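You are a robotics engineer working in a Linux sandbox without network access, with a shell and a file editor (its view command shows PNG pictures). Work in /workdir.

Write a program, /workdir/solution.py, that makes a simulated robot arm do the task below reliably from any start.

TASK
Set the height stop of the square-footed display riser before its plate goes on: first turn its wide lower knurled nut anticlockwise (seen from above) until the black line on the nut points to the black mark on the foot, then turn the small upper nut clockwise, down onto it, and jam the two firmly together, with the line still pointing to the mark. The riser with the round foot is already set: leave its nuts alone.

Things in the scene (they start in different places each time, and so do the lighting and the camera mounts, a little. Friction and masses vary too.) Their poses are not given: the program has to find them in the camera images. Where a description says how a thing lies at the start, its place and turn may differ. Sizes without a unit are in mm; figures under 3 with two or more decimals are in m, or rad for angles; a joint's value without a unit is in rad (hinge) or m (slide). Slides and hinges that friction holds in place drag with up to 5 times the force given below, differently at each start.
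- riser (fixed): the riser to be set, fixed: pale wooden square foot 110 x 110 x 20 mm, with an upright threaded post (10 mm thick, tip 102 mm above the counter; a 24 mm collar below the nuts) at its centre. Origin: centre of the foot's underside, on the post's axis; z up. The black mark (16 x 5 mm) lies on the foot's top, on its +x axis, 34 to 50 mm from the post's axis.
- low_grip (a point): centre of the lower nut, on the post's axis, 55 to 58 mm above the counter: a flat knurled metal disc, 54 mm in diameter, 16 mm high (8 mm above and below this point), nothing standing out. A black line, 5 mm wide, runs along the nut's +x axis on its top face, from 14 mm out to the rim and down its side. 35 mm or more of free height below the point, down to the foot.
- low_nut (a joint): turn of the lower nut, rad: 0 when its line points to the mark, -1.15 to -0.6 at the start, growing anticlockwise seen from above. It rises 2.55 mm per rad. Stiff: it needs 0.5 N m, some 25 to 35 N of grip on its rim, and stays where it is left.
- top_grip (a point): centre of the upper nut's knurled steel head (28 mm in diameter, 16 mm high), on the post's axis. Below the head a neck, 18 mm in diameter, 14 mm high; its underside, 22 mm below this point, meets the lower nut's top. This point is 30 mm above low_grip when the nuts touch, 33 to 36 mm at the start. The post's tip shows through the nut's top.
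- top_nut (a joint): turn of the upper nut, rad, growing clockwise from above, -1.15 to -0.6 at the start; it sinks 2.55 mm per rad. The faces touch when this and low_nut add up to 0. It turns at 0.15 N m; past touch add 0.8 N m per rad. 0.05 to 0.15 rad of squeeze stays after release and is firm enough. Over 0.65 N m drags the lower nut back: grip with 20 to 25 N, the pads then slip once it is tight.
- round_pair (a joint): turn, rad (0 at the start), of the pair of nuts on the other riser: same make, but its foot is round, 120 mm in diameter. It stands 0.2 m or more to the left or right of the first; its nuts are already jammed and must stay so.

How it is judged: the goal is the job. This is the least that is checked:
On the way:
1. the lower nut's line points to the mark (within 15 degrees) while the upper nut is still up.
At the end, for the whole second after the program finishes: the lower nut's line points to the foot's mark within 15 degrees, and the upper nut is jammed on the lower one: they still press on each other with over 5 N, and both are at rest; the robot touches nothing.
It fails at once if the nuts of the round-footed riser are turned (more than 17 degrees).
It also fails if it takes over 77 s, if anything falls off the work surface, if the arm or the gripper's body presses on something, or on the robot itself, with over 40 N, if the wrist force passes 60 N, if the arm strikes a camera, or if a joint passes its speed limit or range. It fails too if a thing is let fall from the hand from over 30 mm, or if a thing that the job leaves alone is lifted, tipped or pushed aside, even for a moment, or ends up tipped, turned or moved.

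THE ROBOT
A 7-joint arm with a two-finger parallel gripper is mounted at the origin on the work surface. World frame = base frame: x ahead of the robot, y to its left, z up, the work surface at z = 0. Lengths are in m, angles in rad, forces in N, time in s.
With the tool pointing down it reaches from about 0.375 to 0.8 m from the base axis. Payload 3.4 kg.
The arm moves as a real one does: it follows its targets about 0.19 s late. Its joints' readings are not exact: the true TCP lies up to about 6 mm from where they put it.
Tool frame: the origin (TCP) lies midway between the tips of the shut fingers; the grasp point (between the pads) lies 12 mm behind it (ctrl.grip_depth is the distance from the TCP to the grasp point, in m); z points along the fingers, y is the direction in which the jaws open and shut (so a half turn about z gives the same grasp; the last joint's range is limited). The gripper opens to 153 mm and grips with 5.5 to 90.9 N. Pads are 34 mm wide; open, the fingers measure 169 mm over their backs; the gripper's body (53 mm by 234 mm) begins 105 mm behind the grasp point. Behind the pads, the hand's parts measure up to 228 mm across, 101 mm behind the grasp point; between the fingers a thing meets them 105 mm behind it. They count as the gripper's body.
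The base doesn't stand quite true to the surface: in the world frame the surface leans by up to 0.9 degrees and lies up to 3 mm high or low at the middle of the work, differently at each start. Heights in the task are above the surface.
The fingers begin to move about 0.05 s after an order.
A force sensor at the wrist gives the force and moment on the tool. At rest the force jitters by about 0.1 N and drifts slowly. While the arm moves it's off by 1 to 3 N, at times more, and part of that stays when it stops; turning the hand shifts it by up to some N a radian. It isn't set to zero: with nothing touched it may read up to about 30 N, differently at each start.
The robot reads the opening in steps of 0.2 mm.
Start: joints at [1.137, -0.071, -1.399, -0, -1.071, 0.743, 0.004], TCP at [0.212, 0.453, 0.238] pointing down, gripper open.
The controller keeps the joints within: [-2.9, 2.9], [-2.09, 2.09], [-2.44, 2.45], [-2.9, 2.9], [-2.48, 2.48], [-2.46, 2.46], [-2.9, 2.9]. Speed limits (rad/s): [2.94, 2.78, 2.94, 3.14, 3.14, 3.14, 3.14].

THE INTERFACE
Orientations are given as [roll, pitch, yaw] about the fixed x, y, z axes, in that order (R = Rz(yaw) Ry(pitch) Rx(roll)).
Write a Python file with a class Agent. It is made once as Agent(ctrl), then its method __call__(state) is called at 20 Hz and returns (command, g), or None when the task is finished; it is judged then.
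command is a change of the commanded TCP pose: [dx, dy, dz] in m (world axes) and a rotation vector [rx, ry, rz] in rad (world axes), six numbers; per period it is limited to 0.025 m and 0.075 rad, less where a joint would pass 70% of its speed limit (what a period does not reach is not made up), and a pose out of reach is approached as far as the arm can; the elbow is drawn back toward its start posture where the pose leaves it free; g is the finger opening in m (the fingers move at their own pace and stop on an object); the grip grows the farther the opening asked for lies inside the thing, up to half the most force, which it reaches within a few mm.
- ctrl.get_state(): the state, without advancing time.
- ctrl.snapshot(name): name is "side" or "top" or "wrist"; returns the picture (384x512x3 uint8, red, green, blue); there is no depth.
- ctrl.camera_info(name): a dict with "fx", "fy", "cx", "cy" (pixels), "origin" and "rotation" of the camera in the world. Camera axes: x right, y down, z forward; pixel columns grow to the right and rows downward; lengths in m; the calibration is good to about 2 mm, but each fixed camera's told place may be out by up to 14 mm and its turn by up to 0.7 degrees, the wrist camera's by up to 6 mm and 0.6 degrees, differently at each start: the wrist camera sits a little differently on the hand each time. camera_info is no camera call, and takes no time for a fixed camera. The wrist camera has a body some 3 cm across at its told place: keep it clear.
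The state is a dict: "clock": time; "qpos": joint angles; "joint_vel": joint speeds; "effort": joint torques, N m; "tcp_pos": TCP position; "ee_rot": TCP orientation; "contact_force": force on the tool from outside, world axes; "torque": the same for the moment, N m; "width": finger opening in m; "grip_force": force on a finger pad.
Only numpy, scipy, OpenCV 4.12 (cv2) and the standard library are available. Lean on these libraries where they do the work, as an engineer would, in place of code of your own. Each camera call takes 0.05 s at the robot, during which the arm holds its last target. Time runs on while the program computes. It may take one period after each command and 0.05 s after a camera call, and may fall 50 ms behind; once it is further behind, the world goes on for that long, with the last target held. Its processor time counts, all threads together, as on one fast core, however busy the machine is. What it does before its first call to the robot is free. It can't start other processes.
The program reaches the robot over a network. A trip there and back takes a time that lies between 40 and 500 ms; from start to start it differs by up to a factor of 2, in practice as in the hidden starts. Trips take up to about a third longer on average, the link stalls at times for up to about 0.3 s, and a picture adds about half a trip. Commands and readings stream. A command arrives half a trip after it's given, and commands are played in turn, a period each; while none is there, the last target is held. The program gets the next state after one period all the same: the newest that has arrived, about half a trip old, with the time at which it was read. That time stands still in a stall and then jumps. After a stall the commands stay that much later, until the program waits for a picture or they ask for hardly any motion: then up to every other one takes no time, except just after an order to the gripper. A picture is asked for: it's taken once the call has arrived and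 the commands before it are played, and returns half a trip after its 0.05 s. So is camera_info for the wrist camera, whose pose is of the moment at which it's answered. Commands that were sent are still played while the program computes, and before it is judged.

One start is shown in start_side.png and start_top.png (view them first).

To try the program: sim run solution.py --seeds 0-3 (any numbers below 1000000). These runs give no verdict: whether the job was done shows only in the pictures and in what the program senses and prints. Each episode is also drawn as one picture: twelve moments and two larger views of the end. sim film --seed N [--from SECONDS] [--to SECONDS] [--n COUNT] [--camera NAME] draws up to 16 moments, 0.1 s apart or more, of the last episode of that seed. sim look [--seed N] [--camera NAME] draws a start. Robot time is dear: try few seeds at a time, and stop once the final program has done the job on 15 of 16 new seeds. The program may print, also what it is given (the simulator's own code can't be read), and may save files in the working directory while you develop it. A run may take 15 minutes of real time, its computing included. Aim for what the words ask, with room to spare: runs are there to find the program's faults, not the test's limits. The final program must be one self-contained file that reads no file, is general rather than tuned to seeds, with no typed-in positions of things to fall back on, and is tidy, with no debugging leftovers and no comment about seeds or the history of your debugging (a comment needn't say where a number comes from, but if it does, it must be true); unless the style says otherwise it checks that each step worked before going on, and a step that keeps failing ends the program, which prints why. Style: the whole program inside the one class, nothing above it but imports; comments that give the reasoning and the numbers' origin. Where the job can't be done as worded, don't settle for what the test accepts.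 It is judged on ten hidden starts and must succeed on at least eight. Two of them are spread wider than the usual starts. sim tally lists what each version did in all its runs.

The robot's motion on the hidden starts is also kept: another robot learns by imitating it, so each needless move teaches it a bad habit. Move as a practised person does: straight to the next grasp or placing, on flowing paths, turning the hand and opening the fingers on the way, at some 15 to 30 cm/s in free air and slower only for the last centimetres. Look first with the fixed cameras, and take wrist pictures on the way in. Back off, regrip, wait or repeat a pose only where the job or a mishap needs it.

View /workdir/start_side.png

View /workdir/start_top.png

```bash
cd /workdir; ls -la; sim --help; sim run --help; sim look --help; sim film --help; nproc; python3 -V
```

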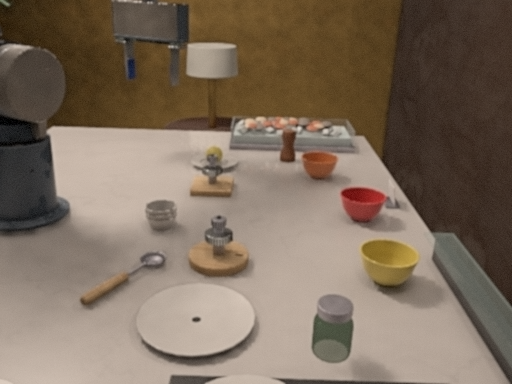

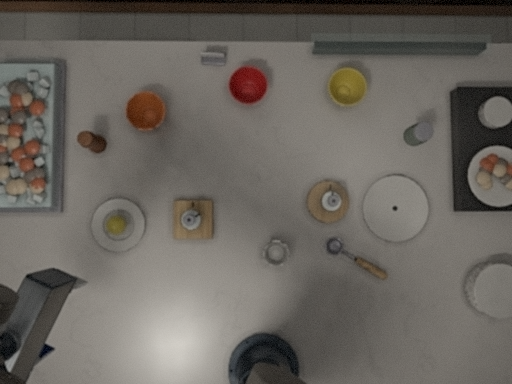

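```text
total 524
drwxr-xr-x  3 agent agent   4096 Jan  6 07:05 .
drwxr-xr-x 23 root  root    4096 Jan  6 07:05 ..
drwxr-xr-x  2 agent agent   4096 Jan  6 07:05 pics
-rw-r--r--  1 agent agent 255801 Jan  1  1970 start_side.png
-rw-r--r--  1 agent agent 262648 Jan  1  1970 start_top.png
usage: sim [-h] {run,look,film,tally} ...

positional arguments:
  {run,look,film,tally}

options:
  -h, --help            show this help message and exit
usage: sim run [-h] [--seeds SEEDS] [--film] program

positional arguments:
  program

options:
  -h, --help     show this help message and exit
  --seeds SEEDS
  --film
usage: sim look [-h] [--seed SEED] [--camera CAMERA]

options:
  -h, --help       show this help message and exit
  --seed SEED
  --camera CAMERA
usage: sim film [-h] [--seed SEED] [--from START] [--to STOP] [--n N]
                [--camera CAMERA]

options:
  -h, --help       show this help message and exit
  --seed SEED
  --from START
  --to STOP
  --n N
  --camera CAMERA
4
Python 3.13.15
```

```bash
cd /workdir; for s in 0 1 2 3 4 5; do sim look --seed $s --camera top; done; sim look --seed 0 --camera wrist; sim look --seed 1; ls pics; sim tally
```

```text
picture: /workdir/pics/look_1.png
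picture: /workdir/pics/look_2.png
picture: /workdir/pics/look_3.png
picture: /workdir/pics/look_4.png
picture: /workdir/pics/look_5.png
picture: /workdir/pics/look_6.png
picture: /workdir/pics/look_7.png
picture: /workdir/pics/look_8.png
look_1.png
look_2.png
look_3.png
look_4.png
look_5.png
look_6.png
look_7.png
look_8.png
no runs yet
```

```bash
cd /workdir; python3 -c "
import cv2,numpy as np
im=[cv2.imread(f'pics/look_{i}.png') for i in range(1,9)]
print([i.shape for i in im])
cv2.imwrite('m.png',np.vstack([np.hstack(im[0:3]),np.hstack(im[3:6])]))
"
```

View /workdir/m.png

View /workdir/pics/look_7.png

View /workdir/pics/look_8.png

```text
[(384, 512, 3), (384, 512, 3), (384, 512, 3), (384, 512, 3), (384, 512, 3), (384, 512, 3), (384, 512, 3), (384, 512, 3)]
```

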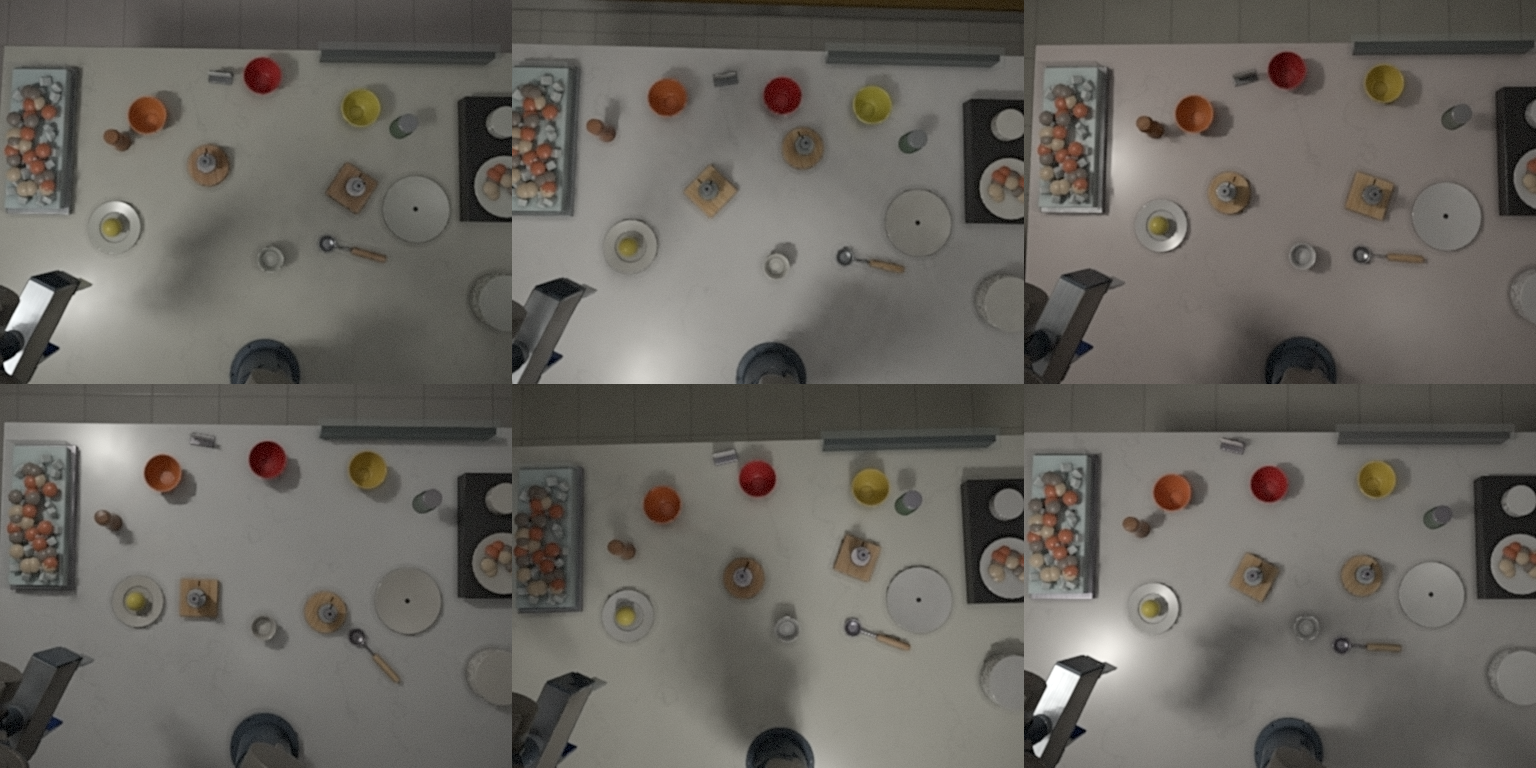

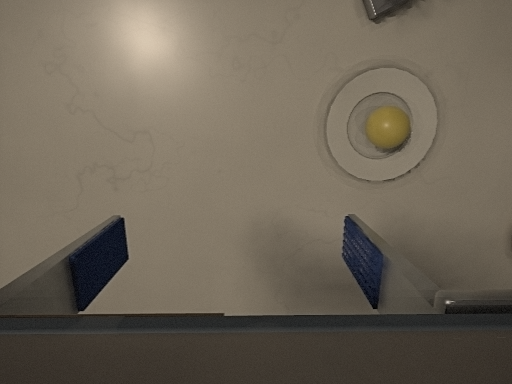

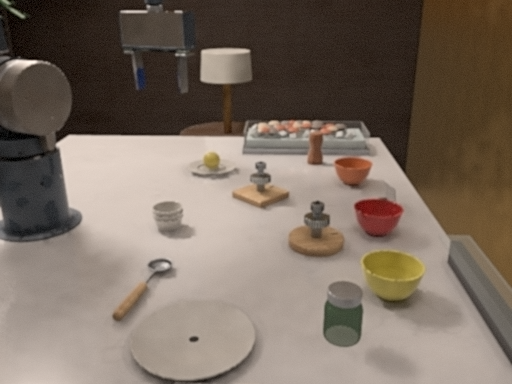

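```bash
cd /workdir; mkdir -p data; cat > probe.py <<'E'
import numpy as np, pickle, time
class Agent:
    def __init__(s,ctrl):
        s.c=ctrl
    def __call__(s,st):
        np.set_printoptions(precision=4,suppress=True)
        d={'st':st}
        for n in ('top','side','wrist'):
            d[n]=(s.c.snapshot(n),s.c.camera_info(n)); print(n,d[n][1], s.c.get_state()['clock'])
        print(st, s.c.grip_depth)
        pickle.dump(d,open(f'/workdir/data/p_{time.time():.3f}_{st["tcp_pos"][0]:.5f}.pkl','wb'))
        return None
E
sim run probe.py --seeds 0-1; ls data
```

```text
seed 0: ran (2.66 s)
  peaks (forces smoothed over 0.04 s; joint_speed as a share of its limit): {'wrist_N': 0.05, 'joint_speed': 0.0}
  printed:
    top {'fx': 420.4846480427504, 'fy': 420.4846480427504, 'cx': 260.8742574809783, 'cy': 187.08628159625283, 'origin': array([0.4509, 0.006 , 1.2375]), 'rotation': array([-3.0727,  0.0099, -1.5654])} 0.2583
    side {'fx': 499.57362660014854, 'fy': 499.57362660014854, 'cx': 253.34388999887867, 'cy': 185.74440624953834, 'origin': array([ 0.5547, -1.0596,  0.4928]), 'rotation': array([-1.9367,  0.0189,  0.0194])} 0.6417
    wrist {'fx': 309.8527458755414, 'fy': 309.8527458755414, 'cx': 257.23022652172654, 'cy': 192.49363902965942, 'origin': array([0.263 , 0.5194, 0.4462]), 'rotation': array([ 2.8856,  0.0001, -0.438 ])} 1.2583
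    {'clock': 0.0, 'qpos': array([ 1.1367, -0.0705, -1.3986,  0.0001, -1.0712,  0.7428,  0.0037]), 'joint_vel': array([-0.0008, -0.0004, -0.0007, -0.    ,  0.0001,  0.0011,  0.0004]), 'effort': array([ -0.1228, -37.6203,  43.3187,  -1.384 ,   3.2605,   0.0115,
             0.0378]), 'tcp_pos': array([0.2119, 0.4527, 0.2383]), 'ee_rot': array([ 3.1415, -0.0006, -2.0086]), 'contact_force': array([ 2.7336,  5.1988, -8.7045]), 'torque': array([ 0.2269, -0.0329,  0.0492]), 'grip_force': 0.0, 'width': 0.152918} 0.0115
seed 1: ran (2.51 s)
  peaks (forces smoothed over 0.04 s; joint_speed as a share of its limit): {'wrist_N': 0.04, 'joint_speed': 0.0}
  printed:
    top {'fx': 420.4846480427504, 'fy': 420.4846480427504, 'cx': 260.8742574809783, 'cy': 187.08628159625283, 'origin': array([0.4551, 0.041 , 1.2113]), 'rotation': array([-3.0817, -0.0204, -1.5559])} 0.2333
    side {'fx': 499.57362660014854, 'fy': 499.57362660014854, 'cx': 253.34388999887867, 'cy': 185.74440624953834, 'origin': array([ 0.5774, -1.0584,  0.4961]), 'rotation': array([-1.9344,  0.0227,  0.0478])} 0.5
    wrist {'fx': 309.8527458755414, 'fy': 309.8527458755414, 'cx': 257.23022652172654, 'cy': 192.49363902965942, 'origin': array([0.2629, 0.5192, 0.4456]), 'rotation': array([ 2.8847,  0.0001, -0.4379])} 1.0917
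    {'clock': 0.0, 'qpos': array([ 1.1367, -0.0705, -1.3995,  0.0001, -1.0712,  0.7428,  0.0037]), 'joint_vel': array([-0.0007, -0.    ,  0.0004,  0.0007,  0.0015,  0.0007,  0.0002]), 'effort': array([ -0.5028, -36.7513,  41.2916,  -1.3885,   3.382 ,  -0.0239,
             0.0371]), 'tcp_pos': array([0.2117, 0.4524, 0.2378]), 'ee_rot': array([ 3.1415, -0.0015, -2.0086]), 'contact_force': array([ 0.7589, -4.9956, -2.2456]), 'torque': array([ 0.0062, -0.0394,  0.0682]), 'grip_force': 0.0, 'width': 0.152918} 0.0115
2 run
p_1799219172.356_0.21175.pkl
p_1799219172.386_0.21189.pkl
```

```bash
cd /workdir; for s in $(seq 6 35); do sim look --seed $s --camera top; done >/dev/null; python3 -c "
import cv2,numpy as np
im=[cv2.imread(f'pics/look_{i}.png')[70:300,90:450] for i in range(9,39)]
cv2.imwrite('m.png',np.vstack([np.hstack(im[5*i:5*i+5]) for i in range(6)]))
import pickle,glob
o=[]
for f in sorted(glob.glob('data/p_*')):
    d=pickle.load(open(f,'rb')); o.append(cv2.resize(d['top'][0][120:240,160:400,::-1],None,fx=5,fy=5,interpolation=cv2.INTER_CUBIC))
cv2.imwrite('m2.png',np.vstack(o))
"
```

View /workdir/m.png

View /workdir/m2.png

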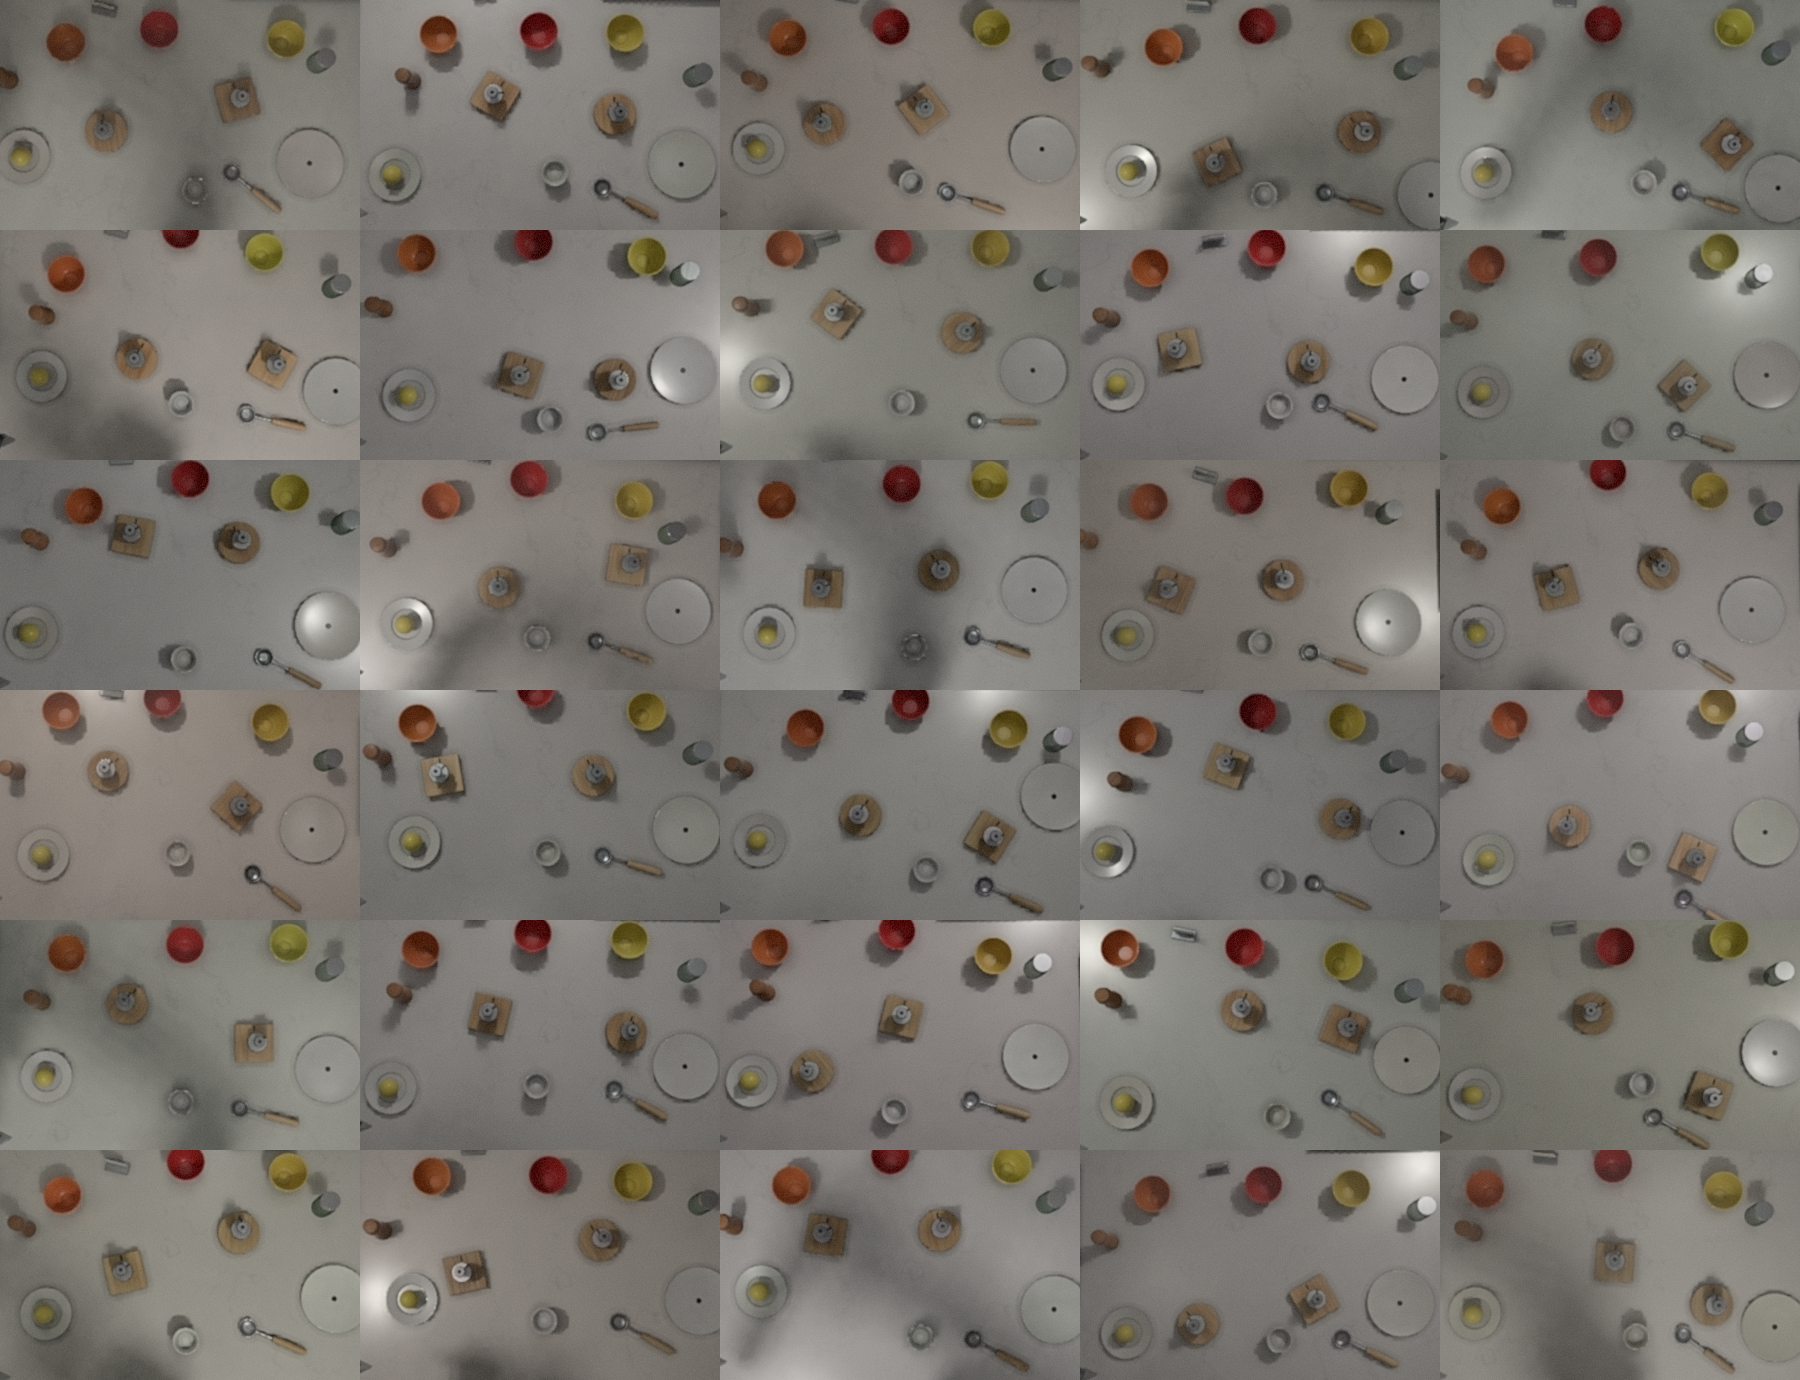

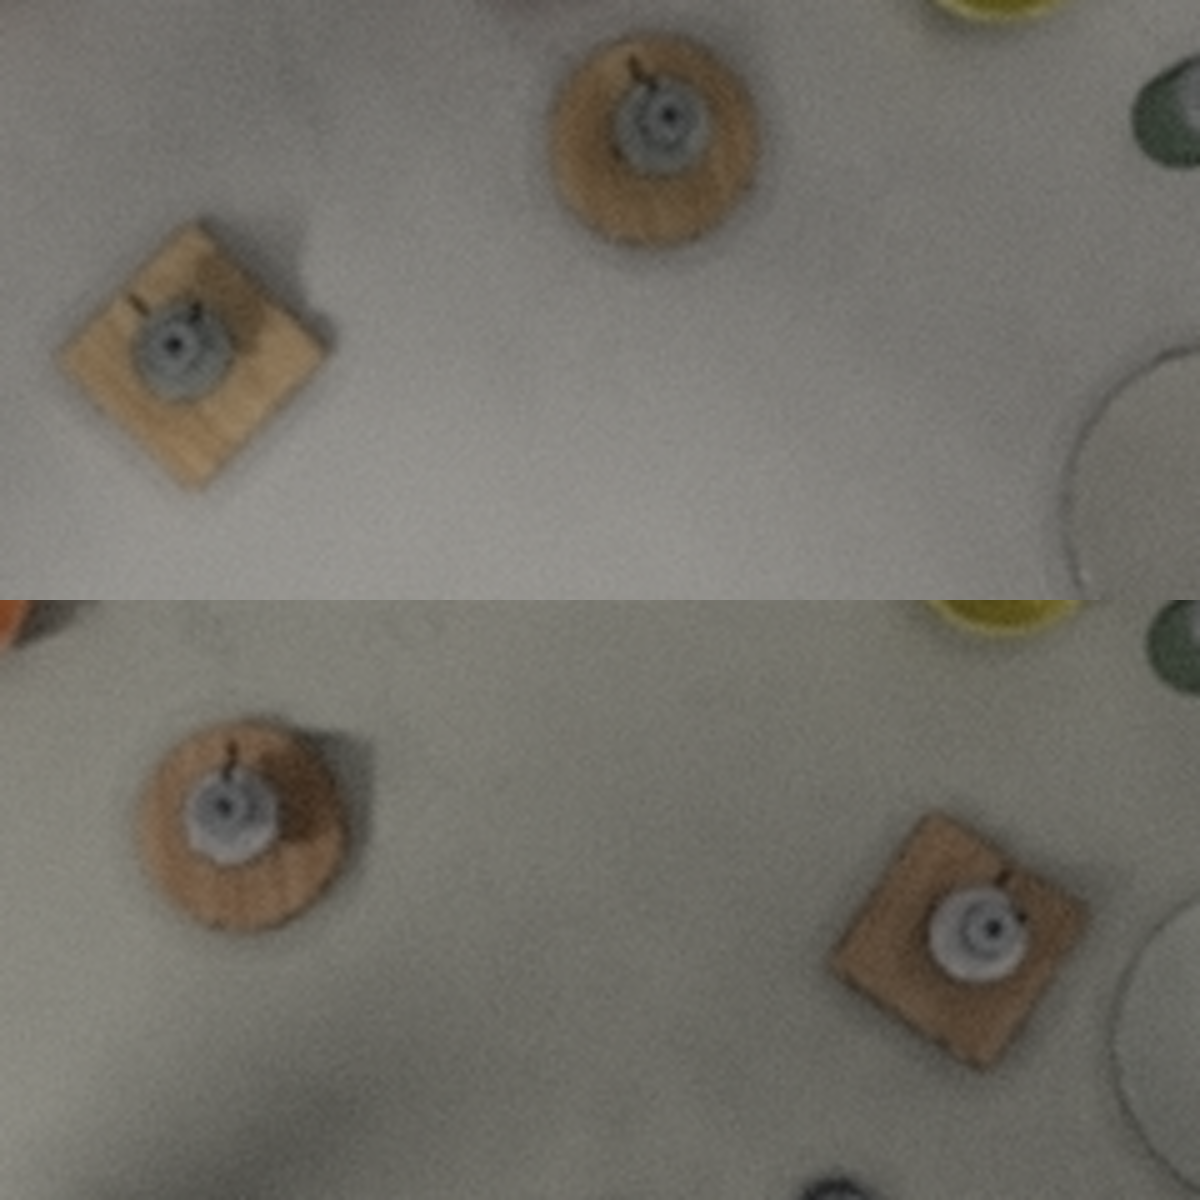

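```bash
cd /workdir; cat > vis.py <<'E'
import cv2, numpy as np
from scipy.spatial.transform import Rotation
from scipy.ndimage import map_coordinates
class V:
    @staticmethod
    def project(cam, points):
        k, rot, origin = cam
        p = (np.asarray(points) - origin) @ rot @ k.T
        return p[..., :2] / p[..., 2:]
    @staticmethod
    def sample(image, px):
        return map_coordinates(image, [px[..., 1], px[..., 0]], order=1, mode="nearest")
    @staticmethod
    def warmth(picture):
        rgb = cv2.GaussianBlur(picture.astype(np.float32), (0, 0), 0.8) + 4
        return np.log(rgb[..., 0] / rgb[..., 2])
    def find(self, picture, cam):
        step=0.003
        x, y = np.meshgrid(np.arange(0.15, 0.9, step), np.arange(-0.6, 0.6, step), indexing="ij")
        grid = np.dstack([x, y, np.full_like(x, 0.02)])
        plan = self.sample(self.warmth(picture), self.project(cam, grid))
        plan = np.clip(plan - np.median(plan), 0, 0.45)
        u, v = np.mgrid[-28:29, -28:29] * step
        r = np.hypot(u, v)
        def match(inside):
            t = np.clip(0.5 + np.minimum(inside, r - 0.028) / step, 0, 1).astype(np.float32)
            return cv2.matchTemplate(plan, t, cv2.TM_CCOEFF_NORMED)
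        yaws = np.radians(np.arange(0, 90, 7.5))
        sq = np.array([match(0.055 - np.maximum(abs(u*np.cos(a)+v*np.sin(a)), abs(v*np.cos(a)-u*np.sin(a)))) for a in yaws])
        disc = cv2.dilate(match(0.06 - r), np.ones((7, 7)))
        best = sq.max(0)
        score = np.where(best > disc, best, 0)
        i, j = np.unravel_index(score.argmax(), score.shape)
        centre = grid[i+28, j+28]
        yaw = yaws[sq[:, i, j].argmax()]
        s2=score.copy(); s2[max(i-15,0):i+15,max(j-15,0):j+15]=0
        grey = picture.astype(np.float32).mean(2)
        dark=[]
        for a in yaw+np.arange(4)*np.pi/2:
            rr,tt=np.meshgrid(np.linspace(.039,.049,5),np.arange(-12,13)*.001,indexing='ij')
            pts=centre+rr[...,None]*[np.cos(a),np.sin(a),0]+tt[...,None]*[-np.sin(a),np.cos(a),0]
            p=np.log(self.sample(grey,self.project(cam,pts)).mean(0))
            dark.append((np.minimum(p[:-12],p[12:])-p[6:-6]).max())
        return centre, (yaw+np.argmax(dark)*np.pi/2+np.pi)%(2*np.pi)-np.pi, score[i,j], disc[i,j], s2.max(), np.sort(dark)[::-1]
if __name__=='__main__':
    import time
    np.set_printoptions(precision=3,suppress=True)
    K=np.array([[420.48,0,260.87],[0,420.48,187.09],[0,0,1]])
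    cam=(K,Rotation.from_euler('xyz',[-3.077,0,-1.56]).as_matrix(),np.array([.453,.02,1.225]))
    for i in list(range(1,7))+list(range(9,39)):
        im=cv2.imread(f'pics/look_{i}.png')[...,::-1]
        t=time.process_time(); r=V().find(im,cam); print(i,r[0],np.array(r[1:5]),r[5],round(time.process_time()-t,3))
E
python3 vis.py
```

```text
1 [ 0.534 -0.243  0.02 ] [-0.524  0.886  0.828  0.46 ] [0.312 0.018 0.006 0.005] 0.111
2 [0.519 0.204 0.02 ] [0.785 0.929 0.866 0.461] [0.357 0.036 0.022 0.011] 0.025
3 [0.537 0.399 0.02 ] [0.    1.    0.817 1.   ] [ 0.002  0.002  0.002 -0.004] 0.025
4 [0.453 0.201 0.02 ] [0.    0.916 0.864 0.46 ] [ 0.433  0.004 -0.052 -0.097] 0.024
5 [ 0.576 -0.222  0.02 ] [-0.393  0.897  0.84   0.462] [ 0.379  0.013  0.003 -0.011] 0.025
6 [0.516 0.111 0.02 ] [-0.524  0.935  0.887  0.458] [ 0.192  0.022  0.015 -0.075] 0.025
9 [ 0.585 -0.171  0.02 ] [0.262 0.911 0.843 0.467] [0.297 0.033 0.016 0.013] 0.024
10 [0.591 0.126 0.02 ] [-0.524  0.893  0.842  0.466] [ 0.384  0.008 -0.04  -0.109] 0.024
11 [ 0.555 -0.072  0.02 ] [0.654 0.929 0.867 0.453] [ 0.445  0.016  0.011 -0.01 ] 0.025
12 [0.402 0.117 0.02 ] [0.393 0.925 0.869 0.458] [ 0.399  0.023 -0.003 -0.011] 0.025
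13 [0.267 0.138 0.02 ] [-1.963  1.     0.     0.889] [ 0.005  0.004  0.001 -0.001] 0.025
14 [ 0.486 -0.27   0.02 ] [-0.524  0.883  0.83   0.455] [ 0.31   0.013  0.008 -0.035] 0.024
15 [0.45  0.054 0.02 ] [-0.262  0.944  0.877  0.446] [0.549 0.027 0.024 0.017] 0.025
16 [0.627 0.183 0.02 ] [-0.654  0.905  0.847  0.443] [ 0.291  0.025  0.012 -0.025] 0.025
17 [0.522 0.228 0.02 ] [0.262 0.902 0.85  0.465] [ 0.425  0.017  0.01  -0.073] 0.025
18 [ 0.603 -0.252  0.02 ] [-2.88   1.     0.352  1.   ] [ 0.011  0.002 -0.002 -0.005] 0.024
19 [0.654 0.135 0.02 ] [-0.131  0.898  0.843  0.462] [ 0.365  0.048  0.018 -0.001] 0.024
20 [ 0.573 -0.258  0.02 ] [-0.131  0.885  0.824  0.46 ] [ 0.25   0.014  0.011 -0.001] 0.025
21 [0.498 0.219 0.02 ] [0.    0.922 0.863 0.45 ] [0.311 0.012 0.008 0.006] 0.025
22 [ 0.39  -0.372  0.02 ] [-1.833  1.     0.783  1.   ] [ 0.014 -0.005 -0.014 -0.021] 0.025
23 [0.498 0.18  0.02 ] [0.262 0.94  0.877 0.438] [0.56  0.047 0.006 0.005] 0.025
24 [ 0.537 -0.168  0.02 ] [-0.785  0.914  0.868  0.757] [ 0.196  0.031  0.014 -0.003] 0.024
25 [0.624 0.282 0.02 ] [0.131 0.831 0.787 0.473] [ 0.3    0.007 -0.008 -0.025] 0.025
26 [ 0.45  -0.264  0.02 ] [-0.524  0.903  0.841  0.458] [0.498 0.165 0.016 0.014] 0.025
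27 [0.651 0.093 0.02 ] [-0.393  0.909  0.858  0.448] [ 0.412  0.027  0.02  -0.005] 0.025
28 [ 0.39  -0.213  0.02 ] [-0.393  0.914  0.853  0.446] [0.3   0.011 0.009 0.002] 0.025
29 [ 0.519 -0.219  0.02 ] [0.    0.909 0.843 0.466] [0.418 0.016 0.01  0.008] 0.026
30 [0.597 0.141 0.02 ] [-0.262  0.915  0.864  0.461] [0.386 0.077 0.014 0.014] 0.026
31 [ 0.591 -0.006  0.02 ] [-0.262  0.92   0.865  0.468] [0.32  0.066 0.02  0.014] 0.025
32 [ 0.561 -0.249  0.02 ] [-0.393  0.907  0.841  0.456] [0.491 0.024 0.021 0.02 ] 0.025
33 [ 0.366 -0.261  0.02 ] [-0.393  0.842  0.785  0.445] [ 0.484  0.005  0.005 -0.065] 0.025
34 [0.516 0.156 0.02 ] [0.262 0.922 0.86  0.468] [0.551 0.036 0.019 0.015] 0.025
35 [0.264 0.357 0.02 ] [-2.618  1.     0.996  1.   ] [0.009 0.008 0.008 0.005] 0.026
36 [0.624 0.213 0.02 ] [-0.131  0.901  0.824  0.456] [0.447 0.069 0.02  0.017] 0.026
37 [ 0.441 -0.162  0.02 ] [0.524 0.938 0.876 0.477] [0.283 0.043 0.015 0.009] 0.025
38 [0.549 0.012 0.02 ] [0.    0.931 0.855 0.458] [0.19  0.02  0.016 0.005] 0.026
```

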